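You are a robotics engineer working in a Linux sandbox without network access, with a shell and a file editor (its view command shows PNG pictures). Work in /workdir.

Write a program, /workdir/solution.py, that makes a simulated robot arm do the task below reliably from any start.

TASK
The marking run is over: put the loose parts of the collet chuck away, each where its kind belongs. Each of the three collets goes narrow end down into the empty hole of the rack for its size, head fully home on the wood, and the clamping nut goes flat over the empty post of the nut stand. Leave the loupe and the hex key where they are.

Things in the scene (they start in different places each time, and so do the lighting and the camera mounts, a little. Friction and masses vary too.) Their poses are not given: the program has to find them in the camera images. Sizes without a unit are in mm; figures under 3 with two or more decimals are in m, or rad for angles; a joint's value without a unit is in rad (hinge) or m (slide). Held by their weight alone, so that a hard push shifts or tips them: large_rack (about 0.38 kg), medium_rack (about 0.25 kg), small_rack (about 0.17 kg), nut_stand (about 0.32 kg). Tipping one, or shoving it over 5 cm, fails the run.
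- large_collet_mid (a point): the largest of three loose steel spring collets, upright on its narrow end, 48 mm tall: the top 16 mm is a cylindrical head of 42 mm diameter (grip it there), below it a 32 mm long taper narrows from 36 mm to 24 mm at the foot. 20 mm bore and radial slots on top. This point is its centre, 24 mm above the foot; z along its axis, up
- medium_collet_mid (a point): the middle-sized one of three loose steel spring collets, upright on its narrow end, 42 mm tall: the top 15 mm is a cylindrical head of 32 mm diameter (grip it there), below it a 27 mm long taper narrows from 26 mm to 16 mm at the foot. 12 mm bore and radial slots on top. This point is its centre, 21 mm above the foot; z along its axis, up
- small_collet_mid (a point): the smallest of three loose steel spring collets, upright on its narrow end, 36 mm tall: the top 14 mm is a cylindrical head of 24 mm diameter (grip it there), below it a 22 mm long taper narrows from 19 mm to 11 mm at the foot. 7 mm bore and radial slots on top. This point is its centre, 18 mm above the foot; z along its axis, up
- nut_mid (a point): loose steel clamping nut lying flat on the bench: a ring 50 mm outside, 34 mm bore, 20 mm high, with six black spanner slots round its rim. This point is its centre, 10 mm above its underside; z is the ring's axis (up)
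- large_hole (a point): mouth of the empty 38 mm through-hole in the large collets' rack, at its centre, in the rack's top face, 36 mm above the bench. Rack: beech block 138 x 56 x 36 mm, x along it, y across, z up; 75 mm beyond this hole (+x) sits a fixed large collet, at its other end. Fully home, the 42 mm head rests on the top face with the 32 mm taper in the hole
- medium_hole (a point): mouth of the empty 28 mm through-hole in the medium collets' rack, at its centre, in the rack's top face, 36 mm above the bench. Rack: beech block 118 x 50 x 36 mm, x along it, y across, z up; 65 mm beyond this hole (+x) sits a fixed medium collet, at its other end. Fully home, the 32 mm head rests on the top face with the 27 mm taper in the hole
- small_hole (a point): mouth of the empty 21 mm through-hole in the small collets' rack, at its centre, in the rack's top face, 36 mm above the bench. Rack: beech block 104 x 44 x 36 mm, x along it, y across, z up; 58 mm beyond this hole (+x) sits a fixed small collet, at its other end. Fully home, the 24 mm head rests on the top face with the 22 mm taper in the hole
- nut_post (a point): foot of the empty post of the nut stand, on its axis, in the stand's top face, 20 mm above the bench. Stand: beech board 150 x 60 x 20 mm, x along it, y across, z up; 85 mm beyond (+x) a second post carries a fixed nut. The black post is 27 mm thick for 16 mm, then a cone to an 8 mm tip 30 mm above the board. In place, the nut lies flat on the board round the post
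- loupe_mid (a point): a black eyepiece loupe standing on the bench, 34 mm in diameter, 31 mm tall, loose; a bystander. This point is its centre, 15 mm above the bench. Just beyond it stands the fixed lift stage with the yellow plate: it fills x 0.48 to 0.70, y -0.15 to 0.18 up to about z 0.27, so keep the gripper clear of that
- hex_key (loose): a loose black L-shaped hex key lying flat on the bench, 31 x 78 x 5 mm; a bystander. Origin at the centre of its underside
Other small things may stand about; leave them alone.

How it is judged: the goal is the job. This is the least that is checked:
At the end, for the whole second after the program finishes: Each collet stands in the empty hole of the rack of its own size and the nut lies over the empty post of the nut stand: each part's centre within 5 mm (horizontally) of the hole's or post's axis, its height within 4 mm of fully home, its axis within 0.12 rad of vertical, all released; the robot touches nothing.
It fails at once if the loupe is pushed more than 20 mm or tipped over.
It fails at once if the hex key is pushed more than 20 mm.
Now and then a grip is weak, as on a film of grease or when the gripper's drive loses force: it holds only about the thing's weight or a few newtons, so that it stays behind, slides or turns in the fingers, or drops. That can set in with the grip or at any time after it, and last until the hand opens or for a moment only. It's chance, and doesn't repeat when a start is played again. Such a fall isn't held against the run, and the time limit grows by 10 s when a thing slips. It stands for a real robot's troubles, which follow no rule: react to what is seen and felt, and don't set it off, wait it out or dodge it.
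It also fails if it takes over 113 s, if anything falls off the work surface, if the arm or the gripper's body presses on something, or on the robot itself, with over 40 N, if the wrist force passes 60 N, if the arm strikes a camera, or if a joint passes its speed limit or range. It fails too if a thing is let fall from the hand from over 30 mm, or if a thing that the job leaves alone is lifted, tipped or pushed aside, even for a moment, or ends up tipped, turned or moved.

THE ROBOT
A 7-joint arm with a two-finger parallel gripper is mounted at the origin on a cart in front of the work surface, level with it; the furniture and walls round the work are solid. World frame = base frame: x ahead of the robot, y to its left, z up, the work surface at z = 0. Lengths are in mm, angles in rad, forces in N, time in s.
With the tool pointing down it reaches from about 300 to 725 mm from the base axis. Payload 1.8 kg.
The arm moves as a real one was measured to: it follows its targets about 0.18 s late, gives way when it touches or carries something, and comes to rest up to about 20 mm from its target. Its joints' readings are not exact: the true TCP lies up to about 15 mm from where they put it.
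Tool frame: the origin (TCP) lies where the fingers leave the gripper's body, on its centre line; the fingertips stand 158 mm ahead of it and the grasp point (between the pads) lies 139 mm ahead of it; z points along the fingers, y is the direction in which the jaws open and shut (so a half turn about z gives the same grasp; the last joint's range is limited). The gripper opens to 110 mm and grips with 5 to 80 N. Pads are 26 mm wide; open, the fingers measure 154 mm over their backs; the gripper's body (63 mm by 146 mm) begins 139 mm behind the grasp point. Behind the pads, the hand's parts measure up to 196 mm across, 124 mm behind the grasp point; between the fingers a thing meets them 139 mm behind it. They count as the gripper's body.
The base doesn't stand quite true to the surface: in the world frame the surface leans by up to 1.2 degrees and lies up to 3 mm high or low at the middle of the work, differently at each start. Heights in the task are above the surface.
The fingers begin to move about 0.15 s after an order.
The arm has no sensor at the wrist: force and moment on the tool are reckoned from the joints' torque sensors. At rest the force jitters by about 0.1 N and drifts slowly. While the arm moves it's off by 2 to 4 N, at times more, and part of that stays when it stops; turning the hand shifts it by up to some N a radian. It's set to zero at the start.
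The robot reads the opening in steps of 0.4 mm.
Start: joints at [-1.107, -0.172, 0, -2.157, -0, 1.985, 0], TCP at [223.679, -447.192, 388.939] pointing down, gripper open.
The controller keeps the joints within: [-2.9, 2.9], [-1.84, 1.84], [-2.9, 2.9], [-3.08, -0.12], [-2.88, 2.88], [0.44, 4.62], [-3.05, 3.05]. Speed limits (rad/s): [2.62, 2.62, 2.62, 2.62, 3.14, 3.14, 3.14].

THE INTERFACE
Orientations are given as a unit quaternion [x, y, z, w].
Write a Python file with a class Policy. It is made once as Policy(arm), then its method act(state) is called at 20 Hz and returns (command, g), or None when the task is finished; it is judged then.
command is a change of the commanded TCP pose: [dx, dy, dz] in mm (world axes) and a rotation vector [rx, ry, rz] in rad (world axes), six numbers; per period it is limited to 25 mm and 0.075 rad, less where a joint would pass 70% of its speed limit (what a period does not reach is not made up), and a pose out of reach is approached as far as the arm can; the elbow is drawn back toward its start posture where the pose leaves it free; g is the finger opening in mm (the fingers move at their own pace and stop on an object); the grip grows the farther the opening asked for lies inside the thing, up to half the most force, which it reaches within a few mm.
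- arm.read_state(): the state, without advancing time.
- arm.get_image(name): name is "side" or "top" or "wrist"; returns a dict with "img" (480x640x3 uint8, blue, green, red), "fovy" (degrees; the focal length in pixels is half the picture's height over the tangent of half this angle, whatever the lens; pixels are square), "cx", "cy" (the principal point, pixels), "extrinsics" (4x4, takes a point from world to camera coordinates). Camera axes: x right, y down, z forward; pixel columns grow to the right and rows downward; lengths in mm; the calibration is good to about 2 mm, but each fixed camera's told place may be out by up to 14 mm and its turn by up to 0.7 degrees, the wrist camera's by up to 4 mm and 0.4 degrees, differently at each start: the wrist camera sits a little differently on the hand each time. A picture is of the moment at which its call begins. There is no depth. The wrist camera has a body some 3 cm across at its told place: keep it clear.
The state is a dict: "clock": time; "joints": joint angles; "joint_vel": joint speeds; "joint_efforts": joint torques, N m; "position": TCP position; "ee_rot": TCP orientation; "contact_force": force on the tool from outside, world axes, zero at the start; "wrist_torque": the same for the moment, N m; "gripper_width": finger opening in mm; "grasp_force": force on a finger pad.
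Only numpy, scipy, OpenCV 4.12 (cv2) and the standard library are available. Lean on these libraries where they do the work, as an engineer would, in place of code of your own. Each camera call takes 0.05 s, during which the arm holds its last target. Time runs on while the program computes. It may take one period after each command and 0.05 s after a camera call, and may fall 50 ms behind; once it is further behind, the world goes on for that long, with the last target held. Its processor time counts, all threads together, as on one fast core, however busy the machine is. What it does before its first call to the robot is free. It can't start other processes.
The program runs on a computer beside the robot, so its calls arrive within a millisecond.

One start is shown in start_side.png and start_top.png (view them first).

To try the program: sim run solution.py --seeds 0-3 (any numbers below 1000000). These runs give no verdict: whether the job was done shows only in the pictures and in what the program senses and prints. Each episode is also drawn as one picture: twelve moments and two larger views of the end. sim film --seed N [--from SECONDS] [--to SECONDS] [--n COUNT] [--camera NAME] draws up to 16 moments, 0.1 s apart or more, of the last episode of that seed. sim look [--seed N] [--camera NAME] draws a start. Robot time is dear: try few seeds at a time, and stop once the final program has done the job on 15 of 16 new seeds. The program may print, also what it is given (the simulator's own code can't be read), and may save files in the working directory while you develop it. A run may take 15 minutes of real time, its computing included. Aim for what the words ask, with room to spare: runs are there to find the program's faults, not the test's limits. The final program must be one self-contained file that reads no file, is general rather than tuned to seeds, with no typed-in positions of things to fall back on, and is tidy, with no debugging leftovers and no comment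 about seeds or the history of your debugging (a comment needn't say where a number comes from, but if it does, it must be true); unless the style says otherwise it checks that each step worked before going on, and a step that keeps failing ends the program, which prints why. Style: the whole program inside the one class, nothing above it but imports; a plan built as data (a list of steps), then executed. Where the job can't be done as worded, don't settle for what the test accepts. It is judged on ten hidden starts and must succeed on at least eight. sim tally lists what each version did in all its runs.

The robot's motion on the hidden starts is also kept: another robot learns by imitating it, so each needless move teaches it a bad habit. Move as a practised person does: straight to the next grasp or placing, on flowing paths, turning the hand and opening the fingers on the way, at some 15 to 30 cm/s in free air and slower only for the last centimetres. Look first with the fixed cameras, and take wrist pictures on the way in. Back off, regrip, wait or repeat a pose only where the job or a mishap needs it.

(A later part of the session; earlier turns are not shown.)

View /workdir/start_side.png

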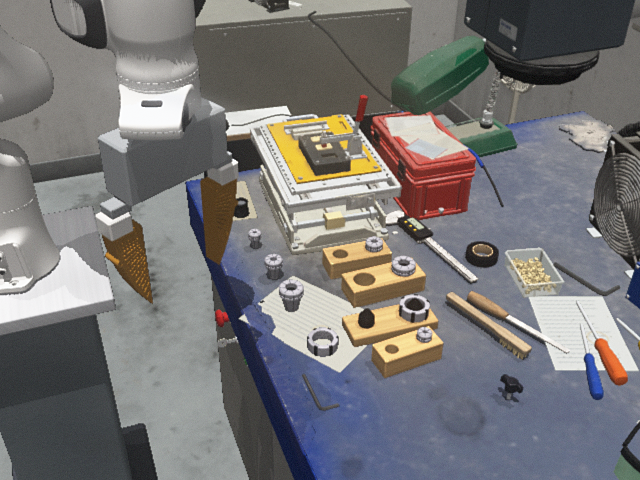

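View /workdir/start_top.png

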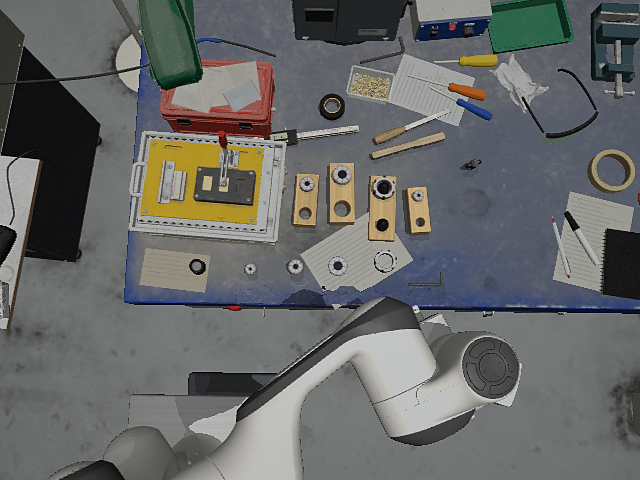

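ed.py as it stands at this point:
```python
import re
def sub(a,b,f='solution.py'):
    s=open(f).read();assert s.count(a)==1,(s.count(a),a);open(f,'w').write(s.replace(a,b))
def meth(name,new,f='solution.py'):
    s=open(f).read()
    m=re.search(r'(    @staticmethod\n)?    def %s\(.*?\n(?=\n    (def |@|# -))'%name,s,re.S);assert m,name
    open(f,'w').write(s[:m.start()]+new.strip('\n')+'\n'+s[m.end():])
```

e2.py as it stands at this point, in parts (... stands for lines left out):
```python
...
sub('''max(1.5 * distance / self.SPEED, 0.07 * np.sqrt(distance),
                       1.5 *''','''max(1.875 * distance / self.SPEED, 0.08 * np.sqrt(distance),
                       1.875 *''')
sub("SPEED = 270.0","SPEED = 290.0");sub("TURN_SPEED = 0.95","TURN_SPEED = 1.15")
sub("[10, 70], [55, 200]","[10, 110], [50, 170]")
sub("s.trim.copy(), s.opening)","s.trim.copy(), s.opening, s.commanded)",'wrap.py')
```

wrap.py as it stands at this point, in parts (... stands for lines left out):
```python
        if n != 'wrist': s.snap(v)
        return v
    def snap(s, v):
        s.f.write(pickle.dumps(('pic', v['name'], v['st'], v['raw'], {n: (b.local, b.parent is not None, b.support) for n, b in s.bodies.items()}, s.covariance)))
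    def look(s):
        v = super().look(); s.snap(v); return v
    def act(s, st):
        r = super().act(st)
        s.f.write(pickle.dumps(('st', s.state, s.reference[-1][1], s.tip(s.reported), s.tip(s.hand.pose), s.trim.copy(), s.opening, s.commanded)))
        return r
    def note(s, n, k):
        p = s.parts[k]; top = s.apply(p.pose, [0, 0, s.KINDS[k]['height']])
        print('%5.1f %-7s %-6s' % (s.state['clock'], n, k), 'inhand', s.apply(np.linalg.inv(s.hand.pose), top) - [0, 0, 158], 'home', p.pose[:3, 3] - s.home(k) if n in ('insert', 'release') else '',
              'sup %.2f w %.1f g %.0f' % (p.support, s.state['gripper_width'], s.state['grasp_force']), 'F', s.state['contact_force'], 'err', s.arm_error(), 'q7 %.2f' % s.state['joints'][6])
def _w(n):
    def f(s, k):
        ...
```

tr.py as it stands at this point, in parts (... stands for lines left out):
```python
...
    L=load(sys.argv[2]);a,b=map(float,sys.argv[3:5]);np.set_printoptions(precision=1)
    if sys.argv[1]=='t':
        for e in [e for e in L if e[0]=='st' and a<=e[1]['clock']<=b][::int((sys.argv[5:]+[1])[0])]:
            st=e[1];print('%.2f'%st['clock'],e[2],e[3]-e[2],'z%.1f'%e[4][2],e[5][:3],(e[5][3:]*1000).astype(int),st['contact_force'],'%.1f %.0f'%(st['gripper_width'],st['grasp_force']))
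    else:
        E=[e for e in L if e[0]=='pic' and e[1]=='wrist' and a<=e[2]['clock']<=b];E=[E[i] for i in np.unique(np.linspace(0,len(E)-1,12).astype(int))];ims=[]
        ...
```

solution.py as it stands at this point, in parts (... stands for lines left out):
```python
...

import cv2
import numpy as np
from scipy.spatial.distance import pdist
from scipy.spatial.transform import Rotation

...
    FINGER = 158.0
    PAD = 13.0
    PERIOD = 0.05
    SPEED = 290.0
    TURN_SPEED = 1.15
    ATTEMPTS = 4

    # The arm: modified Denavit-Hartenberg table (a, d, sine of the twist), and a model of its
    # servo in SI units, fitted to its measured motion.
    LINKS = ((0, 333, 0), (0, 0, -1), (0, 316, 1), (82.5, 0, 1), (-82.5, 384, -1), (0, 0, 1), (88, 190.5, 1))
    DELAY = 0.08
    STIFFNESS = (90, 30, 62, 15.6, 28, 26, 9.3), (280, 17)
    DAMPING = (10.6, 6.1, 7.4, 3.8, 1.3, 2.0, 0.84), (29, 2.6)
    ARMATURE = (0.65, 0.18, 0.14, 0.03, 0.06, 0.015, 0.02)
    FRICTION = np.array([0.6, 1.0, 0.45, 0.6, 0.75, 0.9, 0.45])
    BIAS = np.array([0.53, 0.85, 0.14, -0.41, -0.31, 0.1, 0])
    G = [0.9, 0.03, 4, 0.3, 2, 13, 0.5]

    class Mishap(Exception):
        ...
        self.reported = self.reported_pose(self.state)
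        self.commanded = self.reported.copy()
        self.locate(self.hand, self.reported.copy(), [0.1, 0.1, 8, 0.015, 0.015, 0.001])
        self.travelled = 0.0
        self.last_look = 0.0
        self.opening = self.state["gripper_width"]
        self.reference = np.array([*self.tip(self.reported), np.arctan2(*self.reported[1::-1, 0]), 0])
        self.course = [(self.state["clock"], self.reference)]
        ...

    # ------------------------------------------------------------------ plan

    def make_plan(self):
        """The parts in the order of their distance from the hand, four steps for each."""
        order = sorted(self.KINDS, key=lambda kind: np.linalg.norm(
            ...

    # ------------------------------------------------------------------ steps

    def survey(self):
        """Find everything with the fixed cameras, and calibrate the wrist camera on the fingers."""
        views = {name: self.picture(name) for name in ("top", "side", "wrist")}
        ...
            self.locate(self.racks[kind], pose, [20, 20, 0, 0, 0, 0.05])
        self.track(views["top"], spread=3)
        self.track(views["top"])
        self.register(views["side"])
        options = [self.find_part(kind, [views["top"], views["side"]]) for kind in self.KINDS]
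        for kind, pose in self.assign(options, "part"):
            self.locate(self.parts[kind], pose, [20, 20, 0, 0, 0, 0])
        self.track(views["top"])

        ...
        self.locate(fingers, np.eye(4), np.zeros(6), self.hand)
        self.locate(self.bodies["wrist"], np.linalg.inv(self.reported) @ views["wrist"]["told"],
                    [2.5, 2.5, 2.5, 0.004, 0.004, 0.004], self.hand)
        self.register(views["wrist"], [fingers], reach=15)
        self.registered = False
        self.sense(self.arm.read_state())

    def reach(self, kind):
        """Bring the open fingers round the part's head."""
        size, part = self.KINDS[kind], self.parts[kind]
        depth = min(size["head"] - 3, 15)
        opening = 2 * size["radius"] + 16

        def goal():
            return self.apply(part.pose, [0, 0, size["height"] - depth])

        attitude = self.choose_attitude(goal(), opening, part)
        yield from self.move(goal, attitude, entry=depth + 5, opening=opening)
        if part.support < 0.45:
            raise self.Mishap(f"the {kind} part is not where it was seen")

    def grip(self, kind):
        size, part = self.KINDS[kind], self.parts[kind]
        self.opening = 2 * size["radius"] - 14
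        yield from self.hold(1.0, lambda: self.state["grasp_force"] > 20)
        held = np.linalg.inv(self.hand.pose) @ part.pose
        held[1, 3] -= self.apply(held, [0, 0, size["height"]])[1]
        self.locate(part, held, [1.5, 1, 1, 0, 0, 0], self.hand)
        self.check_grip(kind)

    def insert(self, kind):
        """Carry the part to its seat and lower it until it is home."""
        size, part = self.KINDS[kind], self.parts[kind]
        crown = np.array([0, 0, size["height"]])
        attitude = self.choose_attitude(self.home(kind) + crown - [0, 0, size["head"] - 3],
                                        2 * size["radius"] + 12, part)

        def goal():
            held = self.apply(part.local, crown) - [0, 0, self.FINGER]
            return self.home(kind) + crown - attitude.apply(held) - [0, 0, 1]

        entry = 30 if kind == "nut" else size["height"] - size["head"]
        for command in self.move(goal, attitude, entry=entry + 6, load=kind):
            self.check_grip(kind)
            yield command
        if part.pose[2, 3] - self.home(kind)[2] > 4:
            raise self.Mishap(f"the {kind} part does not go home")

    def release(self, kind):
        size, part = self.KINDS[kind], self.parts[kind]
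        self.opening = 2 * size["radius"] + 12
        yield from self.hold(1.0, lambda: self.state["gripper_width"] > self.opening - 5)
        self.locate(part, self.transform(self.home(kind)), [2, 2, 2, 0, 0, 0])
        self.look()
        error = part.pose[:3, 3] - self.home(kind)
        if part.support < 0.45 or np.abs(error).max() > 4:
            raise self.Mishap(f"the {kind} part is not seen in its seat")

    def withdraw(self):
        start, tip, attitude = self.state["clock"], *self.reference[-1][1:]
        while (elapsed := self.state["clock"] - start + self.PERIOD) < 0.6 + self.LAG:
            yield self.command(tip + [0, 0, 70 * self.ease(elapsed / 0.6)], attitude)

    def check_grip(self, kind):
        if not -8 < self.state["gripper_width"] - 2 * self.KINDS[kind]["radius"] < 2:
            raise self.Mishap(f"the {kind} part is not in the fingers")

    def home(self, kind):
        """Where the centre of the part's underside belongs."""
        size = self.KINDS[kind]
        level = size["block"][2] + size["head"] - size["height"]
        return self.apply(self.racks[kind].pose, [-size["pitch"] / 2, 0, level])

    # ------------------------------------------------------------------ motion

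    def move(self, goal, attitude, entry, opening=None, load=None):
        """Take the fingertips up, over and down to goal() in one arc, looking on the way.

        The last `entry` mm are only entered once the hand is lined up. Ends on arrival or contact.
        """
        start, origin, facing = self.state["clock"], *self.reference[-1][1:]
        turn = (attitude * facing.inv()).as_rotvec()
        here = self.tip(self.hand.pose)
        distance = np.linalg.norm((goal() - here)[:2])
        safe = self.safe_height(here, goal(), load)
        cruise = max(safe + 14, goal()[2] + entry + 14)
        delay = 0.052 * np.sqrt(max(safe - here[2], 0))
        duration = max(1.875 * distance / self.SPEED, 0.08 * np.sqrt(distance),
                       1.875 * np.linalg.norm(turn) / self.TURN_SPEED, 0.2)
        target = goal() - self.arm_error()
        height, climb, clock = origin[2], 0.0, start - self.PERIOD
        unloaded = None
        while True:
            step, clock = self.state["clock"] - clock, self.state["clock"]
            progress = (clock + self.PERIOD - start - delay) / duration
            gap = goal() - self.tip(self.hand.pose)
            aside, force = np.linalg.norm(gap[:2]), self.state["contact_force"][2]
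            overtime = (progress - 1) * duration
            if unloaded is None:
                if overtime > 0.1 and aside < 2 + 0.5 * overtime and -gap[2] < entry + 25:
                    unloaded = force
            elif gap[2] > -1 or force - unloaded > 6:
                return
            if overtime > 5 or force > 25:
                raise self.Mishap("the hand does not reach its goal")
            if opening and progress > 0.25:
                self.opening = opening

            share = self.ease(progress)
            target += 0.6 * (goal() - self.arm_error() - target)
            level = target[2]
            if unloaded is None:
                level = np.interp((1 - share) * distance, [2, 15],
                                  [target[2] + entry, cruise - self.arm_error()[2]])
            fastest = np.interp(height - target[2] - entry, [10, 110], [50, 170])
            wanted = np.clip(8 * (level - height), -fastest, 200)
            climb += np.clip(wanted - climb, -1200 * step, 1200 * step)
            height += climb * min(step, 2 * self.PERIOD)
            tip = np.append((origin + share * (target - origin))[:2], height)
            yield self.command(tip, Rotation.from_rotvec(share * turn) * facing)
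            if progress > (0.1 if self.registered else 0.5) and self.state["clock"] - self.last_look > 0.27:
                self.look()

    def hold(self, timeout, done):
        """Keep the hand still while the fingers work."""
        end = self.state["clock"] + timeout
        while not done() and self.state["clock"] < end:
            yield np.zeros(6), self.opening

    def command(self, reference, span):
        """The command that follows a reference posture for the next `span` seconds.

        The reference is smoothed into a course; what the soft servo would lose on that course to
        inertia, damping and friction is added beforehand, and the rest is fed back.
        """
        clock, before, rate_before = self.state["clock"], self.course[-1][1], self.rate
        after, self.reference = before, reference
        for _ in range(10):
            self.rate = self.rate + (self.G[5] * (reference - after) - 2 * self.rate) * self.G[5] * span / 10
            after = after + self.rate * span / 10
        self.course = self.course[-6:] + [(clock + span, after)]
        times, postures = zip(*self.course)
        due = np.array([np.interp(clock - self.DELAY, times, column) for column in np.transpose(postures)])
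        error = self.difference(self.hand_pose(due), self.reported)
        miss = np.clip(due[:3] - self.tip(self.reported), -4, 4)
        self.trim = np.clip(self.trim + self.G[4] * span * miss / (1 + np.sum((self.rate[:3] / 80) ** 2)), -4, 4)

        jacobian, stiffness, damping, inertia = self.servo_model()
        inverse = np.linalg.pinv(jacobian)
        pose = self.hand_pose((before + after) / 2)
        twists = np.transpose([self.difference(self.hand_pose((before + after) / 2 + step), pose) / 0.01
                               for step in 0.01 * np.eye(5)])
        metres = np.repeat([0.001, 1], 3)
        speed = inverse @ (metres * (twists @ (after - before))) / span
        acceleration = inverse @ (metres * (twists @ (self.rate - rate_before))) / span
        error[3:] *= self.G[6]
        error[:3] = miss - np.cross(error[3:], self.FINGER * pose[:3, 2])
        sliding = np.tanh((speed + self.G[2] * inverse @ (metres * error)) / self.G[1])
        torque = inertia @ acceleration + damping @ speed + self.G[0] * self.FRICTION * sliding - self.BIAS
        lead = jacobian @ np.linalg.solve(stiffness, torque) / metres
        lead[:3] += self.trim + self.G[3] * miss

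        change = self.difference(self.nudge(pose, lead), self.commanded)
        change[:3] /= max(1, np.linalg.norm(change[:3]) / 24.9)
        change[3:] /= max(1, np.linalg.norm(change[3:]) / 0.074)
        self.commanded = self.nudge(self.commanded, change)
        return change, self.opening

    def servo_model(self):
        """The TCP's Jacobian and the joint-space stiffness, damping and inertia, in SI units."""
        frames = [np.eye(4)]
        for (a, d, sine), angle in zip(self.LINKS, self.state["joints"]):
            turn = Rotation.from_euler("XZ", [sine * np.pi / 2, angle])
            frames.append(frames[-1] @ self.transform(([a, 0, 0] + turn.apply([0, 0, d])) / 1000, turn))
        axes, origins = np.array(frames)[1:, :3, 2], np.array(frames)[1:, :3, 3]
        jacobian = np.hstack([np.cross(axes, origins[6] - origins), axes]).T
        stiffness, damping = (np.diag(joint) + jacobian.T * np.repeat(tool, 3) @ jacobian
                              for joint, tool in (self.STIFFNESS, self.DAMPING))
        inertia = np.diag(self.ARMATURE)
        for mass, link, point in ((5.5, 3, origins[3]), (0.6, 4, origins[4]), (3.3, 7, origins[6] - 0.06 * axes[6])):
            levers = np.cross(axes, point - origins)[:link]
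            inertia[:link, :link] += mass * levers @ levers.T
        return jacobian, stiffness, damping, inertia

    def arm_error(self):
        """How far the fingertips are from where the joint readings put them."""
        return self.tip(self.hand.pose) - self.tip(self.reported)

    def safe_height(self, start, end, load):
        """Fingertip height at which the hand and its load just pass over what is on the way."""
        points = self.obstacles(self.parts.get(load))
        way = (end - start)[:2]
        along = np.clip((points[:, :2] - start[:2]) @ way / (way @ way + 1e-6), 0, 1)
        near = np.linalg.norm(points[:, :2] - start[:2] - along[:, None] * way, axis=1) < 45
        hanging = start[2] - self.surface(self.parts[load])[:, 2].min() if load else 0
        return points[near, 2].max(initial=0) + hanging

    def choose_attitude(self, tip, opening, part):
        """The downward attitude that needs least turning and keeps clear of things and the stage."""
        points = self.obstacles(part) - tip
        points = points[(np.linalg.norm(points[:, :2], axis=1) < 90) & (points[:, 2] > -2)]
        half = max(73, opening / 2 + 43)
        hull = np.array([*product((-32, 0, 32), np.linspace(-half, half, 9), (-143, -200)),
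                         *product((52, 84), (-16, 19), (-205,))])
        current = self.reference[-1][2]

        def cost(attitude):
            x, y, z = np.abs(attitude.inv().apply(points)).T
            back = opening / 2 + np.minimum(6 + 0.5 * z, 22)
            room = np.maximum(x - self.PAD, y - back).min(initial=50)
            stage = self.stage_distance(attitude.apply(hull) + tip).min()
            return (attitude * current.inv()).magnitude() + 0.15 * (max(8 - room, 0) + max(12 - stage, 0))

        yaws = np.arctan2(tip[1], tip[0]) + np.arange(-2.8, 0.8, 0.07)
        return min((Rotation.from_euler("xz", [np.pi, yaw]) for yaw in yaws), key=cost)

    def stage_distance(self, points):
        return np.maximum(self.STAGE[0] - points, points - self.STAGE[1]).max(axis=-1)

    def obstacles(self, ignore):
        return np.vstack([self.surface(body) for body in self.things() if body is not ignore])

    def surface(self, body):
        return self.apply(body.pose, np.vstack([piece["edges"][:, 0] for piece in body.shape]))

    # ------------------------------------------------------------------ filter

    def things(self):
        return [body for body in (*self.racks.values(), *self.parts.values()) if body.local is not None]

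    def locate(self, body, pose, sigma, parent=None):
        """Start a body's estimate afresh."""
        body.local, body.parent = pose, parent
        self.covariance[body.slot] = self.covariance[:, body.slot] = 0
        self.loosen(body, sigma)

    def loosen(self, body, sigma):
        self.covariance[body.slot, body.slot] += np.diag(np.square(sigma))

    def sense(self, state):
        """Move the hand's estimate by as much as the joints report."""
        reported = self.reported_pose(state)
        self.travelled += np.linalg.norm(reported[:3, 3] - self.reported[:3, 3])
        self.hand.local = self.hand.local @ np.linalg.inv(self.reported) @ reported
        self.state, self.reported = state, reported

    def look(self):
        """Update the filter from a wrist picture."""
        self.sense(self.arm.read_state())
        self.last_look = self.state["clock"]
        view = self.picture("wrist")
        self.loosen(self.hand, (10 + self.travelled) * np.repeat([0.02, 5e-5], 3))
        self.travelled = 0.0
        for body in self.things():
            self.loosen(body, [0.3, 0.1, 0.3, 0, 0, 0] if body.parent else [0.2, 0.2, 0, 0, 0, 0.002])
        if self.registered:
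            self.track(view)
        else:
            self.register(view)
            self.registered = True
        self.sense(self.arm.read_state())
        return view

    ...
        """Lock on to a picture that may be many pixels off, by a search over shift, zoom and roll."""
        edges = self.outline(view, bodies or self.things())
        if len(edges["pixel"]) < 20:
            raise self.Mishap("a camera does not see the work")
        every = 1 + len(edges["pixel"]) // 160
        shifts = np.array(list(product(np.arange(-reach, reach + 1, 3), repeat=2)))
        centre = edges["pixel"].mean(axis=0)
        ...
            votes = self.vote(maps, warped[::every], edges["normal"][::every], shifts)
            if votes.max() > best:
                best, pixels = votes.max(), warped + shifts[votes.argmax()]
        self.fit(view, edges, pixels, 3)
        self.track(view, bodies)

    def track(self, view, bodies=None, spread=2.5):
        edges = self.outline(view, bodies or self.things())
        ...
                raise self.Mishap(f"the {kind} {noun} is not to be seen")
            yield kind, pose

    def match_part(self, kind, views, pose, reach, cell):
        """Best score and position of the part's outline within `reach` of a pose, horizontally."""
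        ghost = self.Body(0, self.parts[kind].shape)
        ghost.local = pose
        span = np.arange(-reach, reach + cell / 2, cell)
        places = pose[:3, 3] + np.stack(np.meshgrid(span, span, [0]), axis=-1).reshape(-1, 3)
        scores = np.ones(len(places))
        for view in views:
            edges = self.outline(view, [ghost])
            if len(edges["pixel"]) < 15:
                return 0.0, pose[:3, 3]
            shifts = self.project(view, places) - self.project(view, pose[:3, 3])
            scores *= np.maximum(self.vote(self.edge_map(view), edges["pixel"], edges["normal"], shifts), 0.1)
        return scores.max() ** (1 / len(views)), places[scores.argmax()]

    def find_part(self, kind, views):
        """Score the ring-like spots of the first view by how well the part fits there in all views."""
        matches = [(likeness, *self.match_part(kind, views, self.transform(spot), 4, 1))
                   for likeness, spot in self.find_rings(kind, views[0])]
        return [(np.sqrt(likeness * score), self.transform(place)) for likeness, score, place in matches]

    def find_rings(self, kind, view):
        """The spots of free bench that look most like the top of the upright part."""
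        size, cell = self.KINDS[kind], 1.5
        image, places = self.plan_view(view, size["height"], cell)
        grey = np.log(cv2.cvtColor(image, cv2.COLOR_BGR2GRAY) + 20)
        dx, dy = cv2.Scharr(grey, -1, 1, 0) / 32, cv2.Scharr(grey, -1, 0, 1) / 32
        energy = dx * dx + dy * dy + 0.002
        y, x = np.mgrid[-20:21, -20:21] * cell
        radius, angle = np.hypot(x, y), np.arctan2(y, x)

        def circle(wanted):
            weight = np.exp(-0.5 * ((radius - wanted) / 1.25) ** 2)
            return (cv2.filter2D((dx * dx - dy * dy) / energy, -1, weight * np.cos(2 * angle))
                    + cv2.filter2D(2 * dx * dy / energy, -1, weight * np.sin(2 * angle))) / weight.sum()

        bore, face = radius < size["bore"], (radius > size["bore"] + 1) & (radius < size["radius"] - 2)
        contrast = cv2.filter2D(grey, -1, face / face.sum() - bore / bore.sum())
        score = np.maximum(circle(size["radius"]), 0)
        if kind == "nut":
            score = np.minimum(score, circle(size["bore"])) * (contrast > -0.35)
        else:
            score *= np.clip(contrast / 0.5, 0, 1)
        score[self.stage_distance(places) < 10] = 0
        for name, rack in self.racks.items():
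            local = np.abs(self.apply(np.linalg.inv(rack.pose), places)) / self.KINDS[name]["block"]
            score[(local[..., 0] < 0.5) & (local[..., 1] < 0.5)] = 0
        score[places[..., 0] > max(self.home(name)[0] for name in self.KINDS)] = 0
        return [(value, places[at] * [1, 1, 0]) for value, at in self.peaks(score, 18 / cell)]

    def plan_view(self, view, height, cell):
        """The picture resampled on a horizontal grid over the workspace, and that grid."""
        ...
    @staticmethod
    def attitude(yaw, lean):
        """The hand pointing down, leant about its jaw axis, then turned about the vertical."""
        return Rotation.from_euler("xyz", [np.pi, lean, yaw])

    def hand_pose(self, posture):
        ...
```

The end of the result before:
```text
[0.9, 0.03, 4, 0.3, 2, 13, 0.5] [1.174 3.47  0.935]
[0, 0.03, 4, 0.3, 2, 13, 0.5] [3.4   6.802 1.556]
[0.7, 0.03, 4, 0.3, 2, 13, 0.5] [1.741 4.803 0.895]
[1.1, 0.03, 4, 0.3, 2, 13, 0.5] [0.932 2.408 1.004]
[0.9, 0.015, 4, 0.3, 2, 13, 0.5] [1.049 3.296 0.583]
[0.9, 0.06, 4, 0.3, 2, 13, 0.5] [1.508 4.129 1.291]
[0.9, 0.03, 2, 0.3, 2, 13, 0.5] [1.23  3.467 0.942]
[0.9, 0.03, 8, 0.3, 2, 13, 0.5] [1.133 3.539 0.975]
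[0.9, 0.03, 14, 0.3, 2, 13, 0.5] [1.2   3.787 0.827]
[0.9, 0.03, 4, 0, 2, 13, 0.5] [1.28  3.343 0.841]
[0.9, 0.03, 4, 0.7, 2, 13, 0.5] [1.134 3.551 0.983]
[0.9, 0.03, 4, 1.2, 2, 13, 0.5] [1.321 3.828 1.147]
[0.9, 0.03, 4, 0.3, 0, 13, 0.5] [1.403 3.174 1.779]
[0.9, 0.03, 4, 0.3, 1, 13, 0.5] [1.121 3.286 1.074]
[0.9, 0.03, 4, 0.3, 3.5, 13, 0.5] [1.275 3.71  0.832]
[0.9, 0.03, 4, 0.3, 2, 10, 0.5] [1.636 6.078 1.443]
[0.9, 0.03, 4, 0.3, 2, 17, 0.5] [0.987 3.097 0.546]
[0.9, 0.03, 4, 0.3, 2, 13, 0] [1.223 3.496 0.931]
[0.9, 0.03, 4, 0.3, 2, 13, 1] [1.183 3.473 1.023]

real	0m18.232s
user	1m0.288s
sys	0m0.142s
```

```bash
cd /workdir; export OPENBLAS_NUM_THREADS=1; cat > e4.py <<'E'
from ed import *
sub("G = [0.9, 0.03, 4, 0.3, 2, 13, 0.5]","G = [1.0, 0.015, 4, 0.4, 1.5, 15, 0.5]")
s=open('solution.py').read()
a=s.index('    def make_plan');b=s.index('    def command(')
s=s[:a]+'''    def make_plan(self, kinds):
        """The (step, kind) pairs that put these parts away; one that is in the hand is not picked."""
        pick, place = (self.reach, self.grip), (self.insert, self.release)
        return [(step, kind) for kind in kinds if kind not in self.stowed
                for step in (place if self.parts[kind].parent else pick + place)]

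    def execute(self):
        try:
            self.survey()
        except self.Mishap as mishap:
            print(f"Not starting: {mishap}.")
            return
        order = sorted(self.KINDS, key=lambda kind: np.linalg.norm((self.parts[kind].pose - self.hand.pose)[:2, 3]))
        plan, failures = self.make_plan(order), dict.fromkeys(order, 0)
        while plan:
            step, kind = plan.pop(0)
            try:
                yield from step(kind)
                plan = plan or self.make_plan(order)
            except self.Mishap as mishap:
                failures[kind] += 1
                retry = failures[kind] < self.ATTEMPTS
                print(f"{'Trying again' if retry else 'Giving up'} ({kind}): {mishap}.")
                plan = [(self.recover, kind)] if retry else []
        yield from self.withdraw()
        print(f"Put away: {', '.join(self.stowed) or 'nothing'}.")

    # ------------------------------------------------------------------ steps

'''+s[s.index('    def survey'):s.index('    def reach')]+'''    def reach(self, kind):
        """Bring the open fingers round the part's head.

        Over a collet that lies on its side the hand leans towards the head, so that leaning
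        the other way will stand it up.
        """
        size, part = self.KINDS[kind], self.parts[kind]
        opening = 2 * size["radius"] + 16
        axis = part.pose[:3, 2]
        tilt = np.arccos(np.clip(axis[2], -1, 1))
        heading = np.arctan2(axis[1], axis[0])
        if tilt < 0.25:
            options = [(yaw, 0) for yaw in self.YAWS]
        else:
            options = [(heading + half_turns * np.pi, (-1) ** half_turns * share * tilt)
                       for half_turns in (-2, -1, 0, 1) for share in (0.3, 0.5)]

        def goal(yaw, lean):
            if tilt < 0.25:
                return np.append(self.apply(part.pose, [0, 0, max(size["height"] - size["head"] + 3, 5)]), [yaw, 0])
            tip = (self.apply(part.pose, [0, 0, size["height"] - size["head"] / 2])
                   + self.attitude(yaw, lean).apply([0, 0, 6]))
            tip[2] = max(tip[2], self.surface(part)[:, 2].min() + self.PAD * abs(np.sin(lean)) + 2.5)
            rolled = np.angle(complex(*part.pose[:2, 2]) / np.exp(1j * heading))
            return np.append(tip, [yaw + rolled, lean])

        yaw, lean = self.choose([goal(*option) for option in options], opening, part)
        entry = self.surface(part)[:, 2].max() - goal(yaw, lean)[2] + self.PAD * abs(np.sin(lean)) + 5
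        yield from self.move(lambda: goal(yaw, lean), opening, entry, [part])
        miss = np.abs(goal(yaw, lean)[:3] - self.tip(self.hand.pose))
        if part.support < self.SEEN or (miss > [6, 6, 4]).any():
            raise self.Mishap("the fingers did not get round the part")

    def grip(self, kind):
        size, part = self.KINDS[kind], self.parts[kind]
        self.opening = 2 * size["radius"] - 14
        yield from self.hold(0.6, lambda: self.state["grasp_force"] > 25)
        held = np.linalg.inv(self.hand.pose) @ part.pose
        head = np.array([0, 0, size["height"] - size["head"] / 2])
        squared = Rotation.from_euler("y", np.arctan2(held[0, 2], held[2, 2]))
        self.locate(part, self.transform(self.apply(held, head) * [1, 0, 1] - squared.apply(head), squared),
                    [1.5, 1, 1, 0, 0.02, 0], self.hand)
        if not self.holds(kind):
            raise self.Mishap("the fingers closed without the part")

    def insert(self, kind):
        """Carry the part to its seat, upright, and lower it until it is home."""
        size, part = self.KINDS[kind], self.parts[kind]
        crown = np.array([0, 0, size["height"]])
        lean = -np.arctan2(part.local[0, 2], -part.local[2, 2])
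        lowest = size["block"][2] + (self.PAD * abs(np.sin(lean)) + 1 if abs(lean) > 0.15 else 0)

        def goal(yaw):
            held = self.apply(part.local, crown) - [0, 0, self.FINGER]
            x, y, z = self.home(kind) + crown - self.attitude(yaw, lean).apply(held)
            return np.array([x, y, max(z, lowest), yaw, lean])

        yaw, _ = self.choose([goal(yaw) for yaw in self.YAWS], 2 * size["radius"] + 12, part)
        entry = 6 + (30 if kind == "nut" else size["height"] - size["head"])
        for command in self.move(lambda: goal(yaw), self.opening, entry, [part, self.racks[kind]]):
            yield command
            if not self.holds(kind):
                raise self.Mishap("the part slipped out of the fingers")
        if self.tip(self.hand.pose)[2] - goal(yaw)[2] > 4:
            raise self.Mishap("the part does not go home")

    def release(self, kind):
        self.opening = 2 * self.KINDS[kind]["radius"] + 12
        yield from self.hold(1.0, lambda: self.state["gripper_width"] > self.opening - 5)
        self.locate(self.parts[kind], self.transform(self.home(kind)), [2, 2, 2, 0, 0, 0])
        self.look()
        if not self.is_home(kind):
            raise self.Mishap("the part is not seen in its seat")
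        self.stowed.append(kind)

    def recover(self, kind):
        """Back off; unless the part is still in the hand, look down on the spot and find it again."""
        part = self.parts[kind]
        if part.parent and self.holds(kind):
            yield from self.withdraw()
            self.loosen(part, [3, 0, 3, 0, 0.2, 0])
            self.loosen(self.racks[kind], [4, 4, 0, 0, 0, 0.05])
            self.register(self.look(), [self.racks[kind]], reach=21)
            return
        if part.local is not None:
            self.last_seen, part.local, part.parent = part.pose[:3, 3] * [1, 1, 0], None, None
        postures = [np.append(self.last_seen + self.attitude(yaw, 0).apply([-55, 0, -130]), [yaw, 0])
                    for yaw in self.YAWS]
        yaw, _ = self.choose(postures, 100, part)
        self.opening = 2 * self.KINDS[kind]["radius"] + 16
        yield from self.withdraw()
        yield from self.move(lambda: postures[list(self.YAWS).index(yaw)], 100)
        self.find_again(kind, self.look())
        self.look()
        if part.support < self.SEEN:
            raise self.Mishap("the part has not come to rest")
        if self.is_home(kind):
            self.stowed.append(kind)

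    def holds(self, kind):
        """The fingers flex, so a held part reads a few mm under its diameter."""
        return -9 < self.state["gripper_width"] - 2 * self.KINDS[kind]["radius"] < 3

    def is_home(self, kind):
        error = self.parts[kind].pose[:3, 3] - self.home(kind)
        return self.parts[kind].support > self.SEEN and np.linalg.norm(error[:2]) < 4.5 and abs(error[2]) < 3.5

    def home(self, kind):
        """Where the centre of the part's underside belongs."""
        size = self.KINDS[kind]
        level = size["block"][2] + size["head"] - size["height"]
        return self.apply(self.racks[kind].pose, [-size["pitch"] / 2, 0, level])

    # ------------------------------------------------------------------ motion

    def move(self, goal, opening, entry=0, watched=()):
        """Take the hand up, over and down to the posture goal() in one arc, looking on the way.

        It enters the last `entry` mm only when it is lined up and sees the watched bodies,
        and stops on arrival or on contact.
        """
        start, origin = self.state["clock"], self.reference
        target = goal() - self.arm_error()
        bend, path = self.route(origin + self.arm_error(), goal(), opening)
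        covered = np.append(0, np.cumsum(np.linalg.norm(np.diff(path[:, :2], axis=0), axis=1)))
        duration = max(1.875 * covered[-1] / self.SPEED, 0.075 * np.sqrt(covered[-1]),
                       1.875 * np.linalg.norm((target - origin)[3:]) / self.TURN_SPEED, 0.2)
        floor = np.maximum(self.safe_heights(path), (covered > 3) * (path[-1, 2] + entry - 6)) - self.arm_error()[2]
        rise = max(floor.max() + 14 - origin[2], 0)
        rise_time = 0.1 + 0.055 * np.sqrt(rise)
        ticks = np.linspace(0, 1, len(path))
        passing = duration * np.interp(ticks, self.ease(ticks), ticks)
        cleared = rise_time * np.interp(floor + 6 - origin[2], rise * self.ease(ticks), ticks)
        delay = (cleared - passing)[covered > 3].max(initial=0)

        descent, unloaded, settled = 0.0, None, 0.0
        while True:
            elapsed = self.state["clock"] - start
            looking = (elapsed - delay > duration * (0 if self.registered else 0.55)
                       and self.state["clock"] - self.last_look > 0.22)
            span = self.PERIOD * (1 + looking)
            overtime = elapsed + span - delay - duration
            share = self.ease(1 + overtime / duration)
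            gap, force = goal()[:3] - self.tip(self.hand.pose), self.state["contact_force"][2]
            if unloaded is None:
                if (overtime > 0 and -gap[2] < entry + 25 and np.linalg.norm(gap[:2]) < 2.5 + overtime
                        and all(body.support > self.SEEN for body in watched)):
                    unloaded = force
                elif overtime > 2:
                    raise self.Mishap("the hand cannot line up on what it sees")
            elif abs(gap[2]) < 1.2 or force - unloaded > 7 or settled > 0.6:
                self.reference[2] = max(self.reference[2], self.tip(self.reported)[2] - 1)
                return
            if np.linalg.norm(self.state["contact_force"]) > 22:
                self.reference[:3] = self.tip(self.reported)
                raise self.Mishap("the hand ran into something")
            if share > 0.15:
                self.opening = opening

            target += 0.6 * (goal() - self.arm_error() - target)
            level = target[2]
            if unloaded is None:
                level = np.interp((1 - share) * covered[-1], [3, 20],
                                  [target[2] + entry, floor[ticks >= share - 0.1].max() + 14])
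            height = origin[2] + rise - descent
            descent += min(height - level, span * np.interp(height - target[2] - entry, [5, 80], [55, 170]))
            settled = settled + span if height < target[2] + 0.5 and unloaded is not None else 0.0
            reference = origin + share * (target - origin) + 4 * share * (1 - share) * bend
            reference[2] = origin[2] + rise * self.ease((elapsed + span) / rise_time) - descent
            yield self.command(reference, span)
            if looking:
                self.look()

    def withdraw(self):
        """Lift the hand straight up, clear of what is between the fingers."""
        origin = self.reference
        for progress in np.linspace(0.1, 1.4, 14):
            yield self.command(origin + [0, 0, 50 * self.ease(progress), 0, 0], self.PERIOD)

    def hold(self, timeout, done):
        """Keep the hand still while the fingers work."""
        end = self.state["clock"] + timeout
        while not done() and self.state["clock"] < end:
            yield self.command(self.reference, self.PERIOD)

'''+s[b:]
a=s.index('    def arm_error');b=s.index('    def stage_distance(')
s=s[:a]+'''    def arm_error(self):
        """What to add to a posture by the joint readings to get it in the bench frame."""
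        return np.append(self.tip(self.hand.pose) - self.tip(self.reported), [0, 0])

    # ------------------------------------------------------------------ clearance

    def choose(self, postures, opening, part):
        """Yaw and lean of the posture that needs least turning, within reach and clear of things."""
        obstacles = self.obstacles(part)
        obstacles = obstacles[np.linalg.norm(obstacles[:, :2] - postures[0][:2], axis=1) < 90]

        def cost(posture):
            x, y, z = self.attitude(*posture[3:]).inv().apply(obstacles - posture[:3]).T
            back = opening / 2 + np.clip(6 - 0.5 * z, 6, 22)
            room = np.maximum(abs(x) - self.PAD, abs(y) - back)[z < 0.5].min(initial=50)
            crowding = max(8 - room, 0) + max(12 - self.stage_room(posture[None], opening), 0)
            return abs(posture[3] - self.reference[3]) - abs(posture[4]) + 0.15 * crowding

        for posture in sorted(postures, key=cost):
            if self.stage_room(posture[None], opening) > -10 and self.reachable(posture):
                return posture[3:]
        raise self.Mishap("there is no room for the hand")

    def reachable(self, posture):
        """Whether the joints stay well inside their range on the straight way to a posture."""
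        joints = np.array(self.state["joints"])
        for waypoint in np.linspace(self.reference, posture, 7)[[1, 2, 3, 4, 5, 6, 6]]:
            pose, jacobian, _ = self.kinematics(joints)
            error = self.difference(self.hand_pose(waypoint), pose) * self.TO_SI
            joints += np.linalg.pinv(jacobian) @ error
        low, high = self.JOINT_RANGE
        return np.linalg.norm(error) < 0.05 and np.minimum(joints - low, high - joints).min() > 0.12

    def route(self, start, end, opening):
        """The least sideways bend that keeps the hand off the stage, and postures along that arc."""
        share = np.linspace(0, 1, 41)[:, None]
        way = (end - start)[:2]
        sideways = np.array([-way[1], way[0], 0, 0, 0]) / (np.linalg.norm(way) + 1e-6)
        needed = min(20, self.stage_room(np.array([start, end]), opening) - 2)
        for offset in sorted(range(-120, 121, 10), key=abs):
            path = start + share * (end - start) + 4 * share * (1 - share) * offset * sideways
            if self.stage_room(path[::2], opening) >= needed:
                return offset * sideways, path
        raise self.Mishap("there is no way round the stage")

    def safe_heights(self, path):
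        """Fingertip heights at which the hand and its load just pass over what is along a path."""
        load = next((part for part in self.parts.values() if part.parent), None)
        points = self.obstacles(load)
        below = np.array([[-self.PAD, 0, 0], [self.PAD, 0, 0]])
        if load:
            below = self.apply(np.linalg.inv(self.hand.pose), self.surface(load)) - [0, 0, self.FINGER]
        hanging = -(self.attitude(*path[:, 3:].T).as_matrix()[:, 2] @ below.T).min(axis=1)
        near = cdist(path[:, :2], points[:, :2]) < (40 if load else 48)
        return (near * points[:, 2]).max(axis=1) + hanging

    def stage_room(self, postures, opening):
        """The least distance of the fingers, the gripper's body, the camera and the wrist from the stage."""
        half = max(73, opening / 2 + 43)
        hull = np.array([*product((-self.PAD, self.PAD), (-opening / 2 - 22, 0, opening / 2 + 22), (-20, -80)),
                         *product((-32, 32), np.linspace(-half, half, 11), (-143, -200)),
                         *product((52, 84), (-16, 19), (-205,)), *product((-45, 45), (-45, 45), (-290, -360))])
        points = hull @ self.attitude(*postures[:, 3:].T).as_matrix().transpose(0, 2, 1) + postures[:, None, :3]
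        return self.stage_distance(points).min()

'''+s[b:]
open('solution.py','w').write(s)
meth('servo_model','''
    def kinematics(self, joints):
        """The TCP's pose, its Jacobian and the joints' origins, the last two in metres."""
        frames = [np.eye(4)]
        for (a, d, sine), angle in zip(self.LINKS, joints):
            turn = Rotation.from_euler("XZ", [sine * np.pi / 2, angle])
            frames.append(frames[-1] @ self.transform([a, 0, 0] + turn.apply([0, 0, d]), turn))
        axes, origins = np.array(frames)[1:, :3, 2], np.array(frames)[1:, :3, 3] / 1000
        return frames[-1], np.hstack([np.cross(axes, origins[6] - origins), axes]).T, origins

    def servo_model(self):
        """The TCP's Jacobian and the joint-space stiffness, damping and inertia, in SI units."""
        _, jacobian, origins = self.kinematics(self.state["joints"])
        stiffness, damping = (np.diag(joint) + jacobian.T * np.repeat(tool, 3) @ jacobian
                              for joint, tool in (self.STIFFNESS, self.DAMPING))
        axes, inertia = jacobian[3:].T, np.diag(self.ARMATURE)
        for mass, link, point in ((5.5, 3, origins[3]), (0.6, 4, origins[4]), (3.3, 7, origins[6] - 0.06 * axes[6])):
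            levers = np.cross(axes, point - origins)[:link]
            inertia[:link, :link] += mass * levers @ levers.T
        return jacobian, stiffness, damping, inertia
''')
sub('Rotation.from_euler("xyz", [np.pi, lean, yaw])','Rotation.from_euler("xyz", np.stack(np.broadcast_arrays(np.pi, lean, yaw), axis=-1))')
sub("import pdist","import cdist, pdist")
sub("    ATTEMPTS = 4\n","    YAWS = np.arange(-3.4, 1.6, 0.08)\n    SEEN = 0.45\n    ATTEMPTS = 5\n")
sub("    DELAY = 0.08\n","""    JOINT_RANGE = np.array([[-2.9, -1.84, -2.9, -3.08, -2.88, 0.44, -3.05], [2.9, 1.84, 2.9, -0.12, 2.88, 4.62, 3.05]])
    TO_SI = np.repeat([0.001, 1], 3)
    DELAY = 0.08
""")
sub("        metres = np.repeat([0.001, 1], 3)\n","")
s=open('solution.py').read().replace('(metres *','(self.TO_SI *').replace('/ metres','/ self.TO_SI');open('solution.py','w').write(s)
sub("        self.registered = False\n","")
sub("        self.travelled = 0.0\n        self.last_look = 0.0\n","        self.registered = False\n        self.travelled = 0.0\n        self.last_look = 0.0\n        self.last_seen = None\n        self.stowed = []\n")
sub("SPEED = 290.0","SPEED = 270.0");sub("TURN_SPEED = 1.15","TURN_SPEED = 1.05")
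sub('''            self.register(view)
            self.registered = True
''','''            self.registered = self.register(view)
''')
sub('''            raise self.Mishap("a camera does not see the work")
''','''            return False
''')
sub('''        self.fit(view, edges, pixels, 3)
        self.track(view, bodies)
''','''        if best < 0.25:
            return False
        self.fit(view, edges, pixels, 3)
        self.track(view, bodies)
        return True
''')
sub('''        self.register(views["side"])
        options = [self.find_part(kind, [views["top"], views["side"]]) for kind in self.KINDS]
        for kind, pose in self.assign(options, "part"):
''','''        fixed = [views["top"], views["side"]] if self.register(views["side"]) else [views["top"]]
        for kind, pose in self.assign([self.find_part(kind, fixed) for kind in self.KINDS], "part"):
''')
sub('''        self.register(views["wrist"], [fingers], reach=15)
''','''        if not self.register(views["wrist"], [fingers], reach=15):
            raise self.Mishap("the wrist camera does not see the fingers")
''')
sub('''            self.loosen(body, [0.3, 0.1, 0.3, 0, 0, 0] if body.parent else [0.2, 0.2, 0, 0, 0, 0.002])
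''','''            if body.parent:
                self.loosen(body, [0.4, 0.1, 0.6, 0, 0.01, 0])
            else:
                self.loosen(body, np.array([0.2, 0.2, 0, 0, 0, 0.002]) * (1 if body.local[2, 2] > 0.9 else 15))
''')
meth('match_part','''
    def match_part(self, kind, views, pose, reach, cell):
        """Best score and pose of the part's outline when shifted horizontally by up to `reach`."""
        ghost = self.Body(0, self.parts[kind].shape)
        ghost.local = pose.copy()
        span = np.arange(-reach, reach + cell / 2, cell)
        places = pose[:3, 3] + np.stack(np.meshgrid(span, span, [0]), axis=-1).reshape(-1, 3)
        scores = np.ones(len(places))
        for view in views:
            edges = self.outline(view, [ghost])
            if len(edges["pixel"]) < 15:
                return 0.0, pose
            shifts = self.project(view, places) - self.project(view, pose[:3, 3])
            scores *= np.maximum(self.vote(self.edge_map(view), edges["pixel"], edges["normal"], shifts), 0.1)
        ghost.local[:3, 3] = places[scores.argmax()]
        return scores.max() ** (1 / len(views)), ghost.local

    def find_again(self, kind, view):
        """Search a wrist picture for a part that got away: in its seat, standing or lying nearby."""
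        size, part = self.KINDS[kind], self.parts[kind]
        unexplained = self.free_pixels(view).copy()
        known = self.outline(view, self.things())
        along = known["normal"][:, ::-1] * [3, -3]
        strokes = np.stack([known["pixel"] - along, known["pixel"] + along], axis=1)
        cv2.polylines(unexplained, list(np.rint(strokes).astype(np.int32)), False, 0, 2)
        search = dict(view, free=np.pad(np.ones_like(unexplained)[2:, 2:], 1))
        search["edge map"] = cv2.GaussianBlur(self.edge_map(view) * unexplained[..., None], (0, 0), 0.8)

        rests = [(0, Rotation.identity())]
        if kind != "nut":
            slope = np.arctan2(size["radius"] - size["foot"], size["height"] - size["head"])
            rests += [(size["foot"] * np.cos(slope), Rotation.from_euler("yz", [np.pi / 2 - slope, heading]))
                      for heading in np.linspace(0, 2 * np.pi, 24, endpoint=False)]
        spots = [self.last_seen + [x, y, 0] for x, y in product((-70, 0, 70), repeat=2)]
        spots += [self.apply(rack.pose, [-20, 0, self.KINDS[name]["block"][2]]) for name, rack in self.racks.items()
                  if np.linalg.norm(self.home(name) - self.last_seen) < 90]
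        matches = [self.match_part(kind, [search], self.transform(spot + [0, 0, lift], turn), 36, 2)
                   for spot, (lift, turn) in product(spots, rests)]
        poses = [pose for _, pose in sorted(matches, key=lambda match: -match[0])[:20]]
        matches = [self.match_part(kind, [search], self.nudge(pose, [0, 0, 0, 0, 0, twist]), 6, 0.75)
                   for pose, twist in product(poses, (-0.09, 0, 0.09))]
        seated = self.match_part(kind, [search], self.transform(self.home(kind)), 3, 0.75)
        score, pose = max(matches, key=lambda match: match[0])
        if seated[0] > 0.9 * score:
            score, pose = seated
        self.sense(self.arm.read_state())
        if score < 0.25:
            raise self.Mishap("the part is nowhere to be seen")
        self.locate(part, pose, [3, 3, 2, 0.03, 0.03, 0.1])
''')
sub("[(np.sqrt(likeness * score), self.transform(place)) for likeness, score, place in matches]","[(np.sqrt(likeness * score), pose) for likeness, score, pose in matches]")
sub("v['st'], v['raw'],","v['st'], dict(v['raw'], img=cv2.imencode('.jpg', v['raw']['img'], [1, 95])[1]),",'wrap.py')
sub("s.reference[-1][1]","s.course[-1][1][:3]",'wrap.py')
sub("        p = s.parts[k]; top","        if s.parts[k].local is None: return\n        p = s.parts[k]; top",'wrap.py')
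sub("'q7 %.2f' % s.state['joints'][6])","'q7 %.2f tilt %.2f' % (s.state['joints'][6], np.arccos(min(1,p.pose[2,2]))))",'wrap.py')
sub("    a=Arm(","    raw=dict(raw,img=cv2.imdecode(raw['img'],1))\n    a=Arm(",'tr.py')
sub("(e[5][3:]*1000).astype(int),","",'tr.py')
E
python3 e4.py; cat solution.py wrap.py > dev.py; time sim run dev.py --seeds 0-2
```

```text
seed 0: ran (23.85 s, 0.35 s of it while the program computed)
  peaks (forces smoothed over 0.04 s; joint_speed as a share of its limit): {'wrist_N': 4.03, 'joint_speed': 0.48}
  printed:
    tag 36ffc8
      2.9 reach   small  inhand [ -0.4   0.6 -11.9] home  sup 0.84 w 40.1 g 0 F [-0.9 -0.3 -1.3] err [ 2.7  4.  -0.7  0.   0. ] q7 0.37 tilt 0.00
      3.1 grip    small  inhand [ -2.3  -0.  -10.6] home  sup 0.84 w 20.0 g 40 F [ 1.1  1.1 -1.1] err [ 2.7  4.  -0.7  0.   0. ] q7 0.37 tilt 0.00
      5.3 insert  small  inhand [ -2.1   0.1 -10.8] home [ 0.3 -0.8  0.6] sup 0.81 w 20.0 g 40 F [-1.   0.6 -1.5] err [ 4.2  4.4 -1.5  0.   0. ] q7 0.36 tilt 0.01
      5.7 release small  inhand [ -2.1  -0.1 -11. ] home [-0.2 -0.9  0.4] sup 0.84 w 35.2 g 0 F [-1.1  0.4 -0.2] err [ 4.3  4.9 -1.5  0.   0. ] q7 0.36 tilt 0.00
      8.0 reach   large  inhand [  0.3  -0.3 -12.8] home  sup 0.90 w 57.8 g 0 F [-0.5  0.6 -1.2] err [ 1.6  5.2 -2.8  0.   0. ] q7 0.51 tilt 0.00
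      8.2 grip    large  inhand [ -0.9   0.  -13.4] home  sup 0.90 w 38.6 g 40 F [ 0.   0.9 -1.8] err [ 1.6  5.2 -2.9  0.   0. ] q7 0.51 tilt 0.00
     10.3 insert  large  inhand [ -0.7  -0.  -13.9] home [-0.6  1.1  0.7] sup 0.85 w 37.8 g 26 F [-0.1 -0.5 -0.8] err [ 1.5  5.9 -3.1  0.   0. ] q7 0.60 tilt 0.03
     10.6 release large  inhand [ -1.2   0.  -13.5] home [ 0.1 -0.1  0.8] sup 0.85 w 52.9 g 0 F [-0.6  0.1  0.2] err [ 1.5  5.9 -3.   0.   0. ] q7 0.60 tilt 0.00
     12.4 reach   nut    inhand [ -0.6   0.1 -13.8] home  sup 0.73 w 66.2 g 0 F [ 1.1  0.1 -1. ] err [-1.3  4.1 -2.1  0.   0. ] q7 1.05 tilt 0.00
     12.7 grip    nut    inhand [ -0.7  -0.  -14.4] home  sup 0.73 w 45.4 g 40 F [ 2.1  0.4 -0.9] err [-1.3  4.2 -2.1  0.   0. ] q7 1.05 tilt 0.02
     15.2 insert  nut    inhand [ -0.2   0.  -14.7] home [-0.5 -0.   0.3] sup 0.82 w 45.0 g 40 F [ 1.4 -1.4 -1.5] err [ 2.6  5.7 -3.2  0.   0. ] q7 0.83 tilt 0.04
     15.6 release nut    inhand [ -0.6   0.  -13.5] home [ 0.2 -0.1 -0.9] sup 0.76 w 60.9 g 0 F [ 0.9 -2.1 -0.5] err [ 2.5  5.5 -3.2  0.   0. ] q7 0.83 tilt 0.00
     18.8 reach   medium inhand [ -1.3  -1.2 -11.7] home  sup 0.83 w 48.0 g 0 F [  3.5 -10.3  -2.3] err [-2.3  6.6 -2.3  0.   0. ] q7 2.65 tilt 0.00
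     19.0 grip    medium inhand [ -1.9   0.  -12.5] home  sup 0.83 w 26.5 g 41 F [  5.3 -11.5  -2.7] err [-2.3  6.6 -2.3  0.   0. ] q7 2.65 tilt 0.02
     21.6 insert  medium inhand [ -1.9   0.  -13.7] home [-1.2  1.3  0.8] sup 0.86 w 26.1 g 42 F [ 4.5 -2.4 -0.2] err [ 0.1  6.4 -3.8  0.   0. ] q7 1.69 tilt 0.03
     21.9 release medium inhand [ -1.8  -2.8 -11.6] home [ 2.5 -1.7 -0.4] sup 0.78 w 42.7 g 1 F [ 4.6 -2.4 -0.9] err [-0.7  6.5 -3.6  0.   0. ] q7 1.69 tilt 0.00
    Put away: small, large, nut, medium.
seed 1: ran (24.57 s, 0.47 s of it while the program computed)
  peaks (forces smoothed over 0.04 s; joint_speed as a share of its limit): {'wrist_N': 8.18, 'joint_speed': 0.5}
  printed:
    tag 024674
      3.0 reach   large  inhand [ -0.2   0.5 -14. ] home  sup 0.92 w 57.8 g 0 F [-0.7  1.9 -0.3] err [ 3.1 11.5 -0.8  0.   0. ] q7 0.36 tilt 0.00
      3.2 grip    large  inhand [ -2.4   0.  -12.5] home  sup 0.92 w 38.6 g 40 F [0.4 2.5 0.6] err [ 3.1 11.5 -0.8  0.   0. ] q7 0.36 tilt 0.02
      6.0 insert  large  inhand [ -1.6  -0.1 -13.9] home [-0.1  0.9  1.2] sup 0.89 w 38.6 g 40 F [-2.4  1.1 -1.2] err [-0.4 13.2  0.2  0.   0. ] q7 0.97 tilt 0.06
      6.3 release large  inhand [ -2.    1.3 -13.6] home [-0.  -1.4  1.2] sup 0.87 w 52.9 g 0 F [-2.7  0.9  0.1] err [-0.4 14.1  0.2  0.   0. ] q7 0.97 tilt 0.00
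      8.1 reach   small  inhand [ 0.1  0.2 -9.9] home  sup 0.96 w 40.1 g 0 F [-0.1  0.9  1.2] err [ 0.9 12.6 -2.2  0.   0. ] q7 0.70 tilt 0.00
      8.3 grip    small  inhand [ -0.1   0.  -11. ] home  sup 0.96 w 20.0 g 40 F [0.3 0.5 1.4] err [ 0.9 12.6 -2.2  0.   0. ] q7 0.70 tilt 0.02
     10.1 insert  small  inhand [ -0.1  -0.  -10.6] home [-0.2  1.7  0.1] sup 0.86 w 20.0 g 40 F [-0.2  0.   2. ] err [ 1.3 14.1 -0.5  0.   0. ] q7 0.80 tilt 0.05
     10.4 release small  inhand [ -0.4  -0.1 -10.1] home [ 0.2 -0.3  0.1] sup 0.92 w 35.2 g 0 F [ 0.8 -0.2  0.5] err [ 1.2 14.1 -0.4  0.   0. ] q7 0.80 tilt 0.00
     12.5 reach   nut    inhand [ -1.1   0.1 -15.4] home  sup 0.64 w 66.2 g 0 F [-2.9  0.3  2. ] err [-1.4 12.  -1.1  0.   0. ] q7 1.30 tilt 0.00
     12.8 grip    nut    inhand [ -1.2  -0.  -14.9] home  sup 0.64 w 46.5 g 40 F [-3.5  0.3  1.1] err [-1.4 12.  -1.1  0.   0. ] q7 1.30 tilt 0.00
     15.7 insert  nut    inhand [ -1.1  -0.  -15.3] home [0.4 0.6 0.6] sup 0.89 w 46.5 g 40 F [-5.1  0.   3.9] err [ 4.2 13.1 -2.   0.   0. ] q7 0.93 tilt 0.05
     16.0 release nut    inhand [ -1.4   0.2 -14.2] home [ 0.7  0.2 -0.1] sup 0.85 w 61.2 g 0 F [-4.6 -0.2 -0.4] err [ 3.9 13.1 -1.9  0.   0. ] q7 0.93 tilt 0.00
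     19.1 reach   medium inhand [ -0.3  -0.  -11.6] home  sup 0.82 w 48.0 g 0 F [-7.2  1.5 -0.4] err [-3.3 14.6  1.6  0.   0. ] q7 2.72 tilt 0.00
     19.3 grip    medium inhand [ -0.5   0.  -12. ] home  sup 0.82 w 28.4 g 40 F [-6.5  2.3 -0.9] err [-3.3 14.6  1.6  0.   0. ] q7 2.72 tilt 0.03
     22.3 insert  medium inhand [  0.3  -0.  -14.1] home [-0.   1.3  2.6] sup 0.87 w 28.4 g 46 F [-7.9  3.5  8.3] err [ 1.9 14.4  0.1  0.   0. ] q7 2.35 tilt 0.04
     22.6 release medium inhand [  0.7  -0.3 -11.8] home [ 0.9 -0.6  1.4] sup 0.90 w 43.1 g 0 F [-7.6  4.   1.5] err [ 1.6 14.4  0.   0.   0. ] q7 2.35 tilt 0.00
    Put away: large, small, nut, medium.
seed 2: ran (24.18 s, 0.38 s of it while the program computed)
  peaks (forces smoothed over 0.04 s; joint_speed as a share of its limit): {'wrist_N': 5.07, 'joint_speed': 0.52}
  printed:
    tag b0f4e8
      2.7 reach   medium inhand [  0.1  -0.4 -13. ] home  sup 0.97 w 48.0 g 0 F [ 1.9 -1.8  1. ] err [3.5 5.1 2.5 0.  0. ] q7 0.37 tilt 0.00
      3.0 grip    medium inhand [ -1.6  -0.  -12. ] home  sup 0.97 w 28.4 g 40 F [ 1.3 -1.  -1.8] err [3.5 5.1 2.5 0.  0. ] q7 0.37 tilt 0.00
      4.8 insert  medium inhand [ -0.9  -0.1 -12.7] home [-1.   0.3  0.6] sup 0.97 w 28.4 g 40 F [ 1.7 -0.6 -1.5] err [3.8 6.5 1.  0.  0. ] q7 0.46 tilt 0.02
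      5.1 release medium inhand [ -1.2  -0.  -11.7] home [-0.5 -1.2 -0.1] sup 0.95 w 43.1 g 0 F [ 1.3 -0.7 -0. ] err [4.2 7.5 0.9 0.  0. ] q7 0.46 tilt 0.00
      6.8 reach   large  inhand [ -0.6   0.1 -12.4] home  sup 0.95 w 57.8 g 0 F [ 1.6 -1.1 -1. ] err [2.2 6.4 1.4 0.  0. ] q7 0.48 tilt 0.00
      7.0 grip    large  inhand [ -0.9  -0.  -12.9] home  sup 0.95 w 38.6 g 40 F [ 0.1 -0.1 -0.2] err [2.2 6.4 1.4 0.  0. ] q7 0.48 tilt 0.00
      9.6 insert  large  inhand [ -0.5  -0.1 -14.6] home [0.4 0.2 1.7] sup 0.93 w 38.6 g 40 F [-0.5 -1.4  0.1] err [2.7 8.  0.2 0.  0. ] q7 0.58 tilt 0.02
      9.9 release large  inhand [ -0.8  -0.4 -13.8] home [ 0.7 -0.6  0.9] sup 0.90 w 52.9 g 0 F [-0.4 -1.4  0.1] err [2.4 8.2 0.2 0.  0. ] q7 0.58 tilt 0.00
     11.7 reach   small  inhand [-0.5  0.1 -9.9] home  sup 1.00 w 40.1 g 0 F [ 0.4 -2.  -0.4] err [-1.   6.4  2.5  0.   0. ] q7 1.14 tilt 0.00
     12.0 grip    small  inhand [ -0.7   0.  -10.7] home  sup 1.00 w 20.0 g 40 F [ 1.1 -2.   0.8] err [-1.   6.4  2.5  0.   0. ] q7 1.14 tilt 0.02
     14.7 insert  small  inhand [ -0.4   0.  -11.5] home [-0.2 -0.4  0.2] sup 0.81 w 20.0 g 41 F [ 0.2 -1.3  0.4] err [5.1 7.9 1.7 0.  0. ] q7 0.79 tilt 0.00
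     15.0 release small  inhand [  0.2   0.4 -10.6] home [-0.  -0.8 -0.4] sup 0.94 w 35.2 g 0 F [-0.1 -1.  -0.1] err [4.7 7.8 1.7 0.  0. ] q7 0.79 tilt 0.00
     18.1 reach   nut    inhand [ -0.6   0.2 -14.1] home  sup 0.73 w 66.2 g 0 F [-2.6 -1.3  1. ] err [-1.6  8.6 -0.8  0.   0. ] q7 2.72 tilt 0.00
     18.3 grip    nut    inhand [ -0.3   0.  -15.1] home  sup 0.73 w 46.9 g 40 F [-2.2  0.   0.1] err [-1.6  8.6 -0.8  0.   0. ] q7 2.72 tilt 0.02
     21.9 insert  nut    inhand [ -0.5   0.  -15.9] home [0.4 1.5 0.4] sup 0.89 w 45.0 g 40 F [-0.4 -3.5 -1.4] err [ 0.7  8.1 -1.4  0.   0. ] q7 1.52 tilt 0.04
     22.2 release nut    inhand [ -0.4   0.7 -16.3] home [0.7 1.  1.2] sup 0.77 w 60.9 g 0 F [-0.7 -2.2  0.2] err [ 0.7  8.  -1.4  0.   0. ] q7 1.52 tilt 0.00
    Put away: medium, large, small, nut.
seed 0 drawn, picture: /workdir/pics/film_29_0.png
seed 1 drawn, picture: /workdir/pics/film_29_1.png
seed 2 drawn, picture: /workdir/pics/film_29_2.png
3 run

real	2m25.609s
user	0m0.042s
sys	0m0.007s
```

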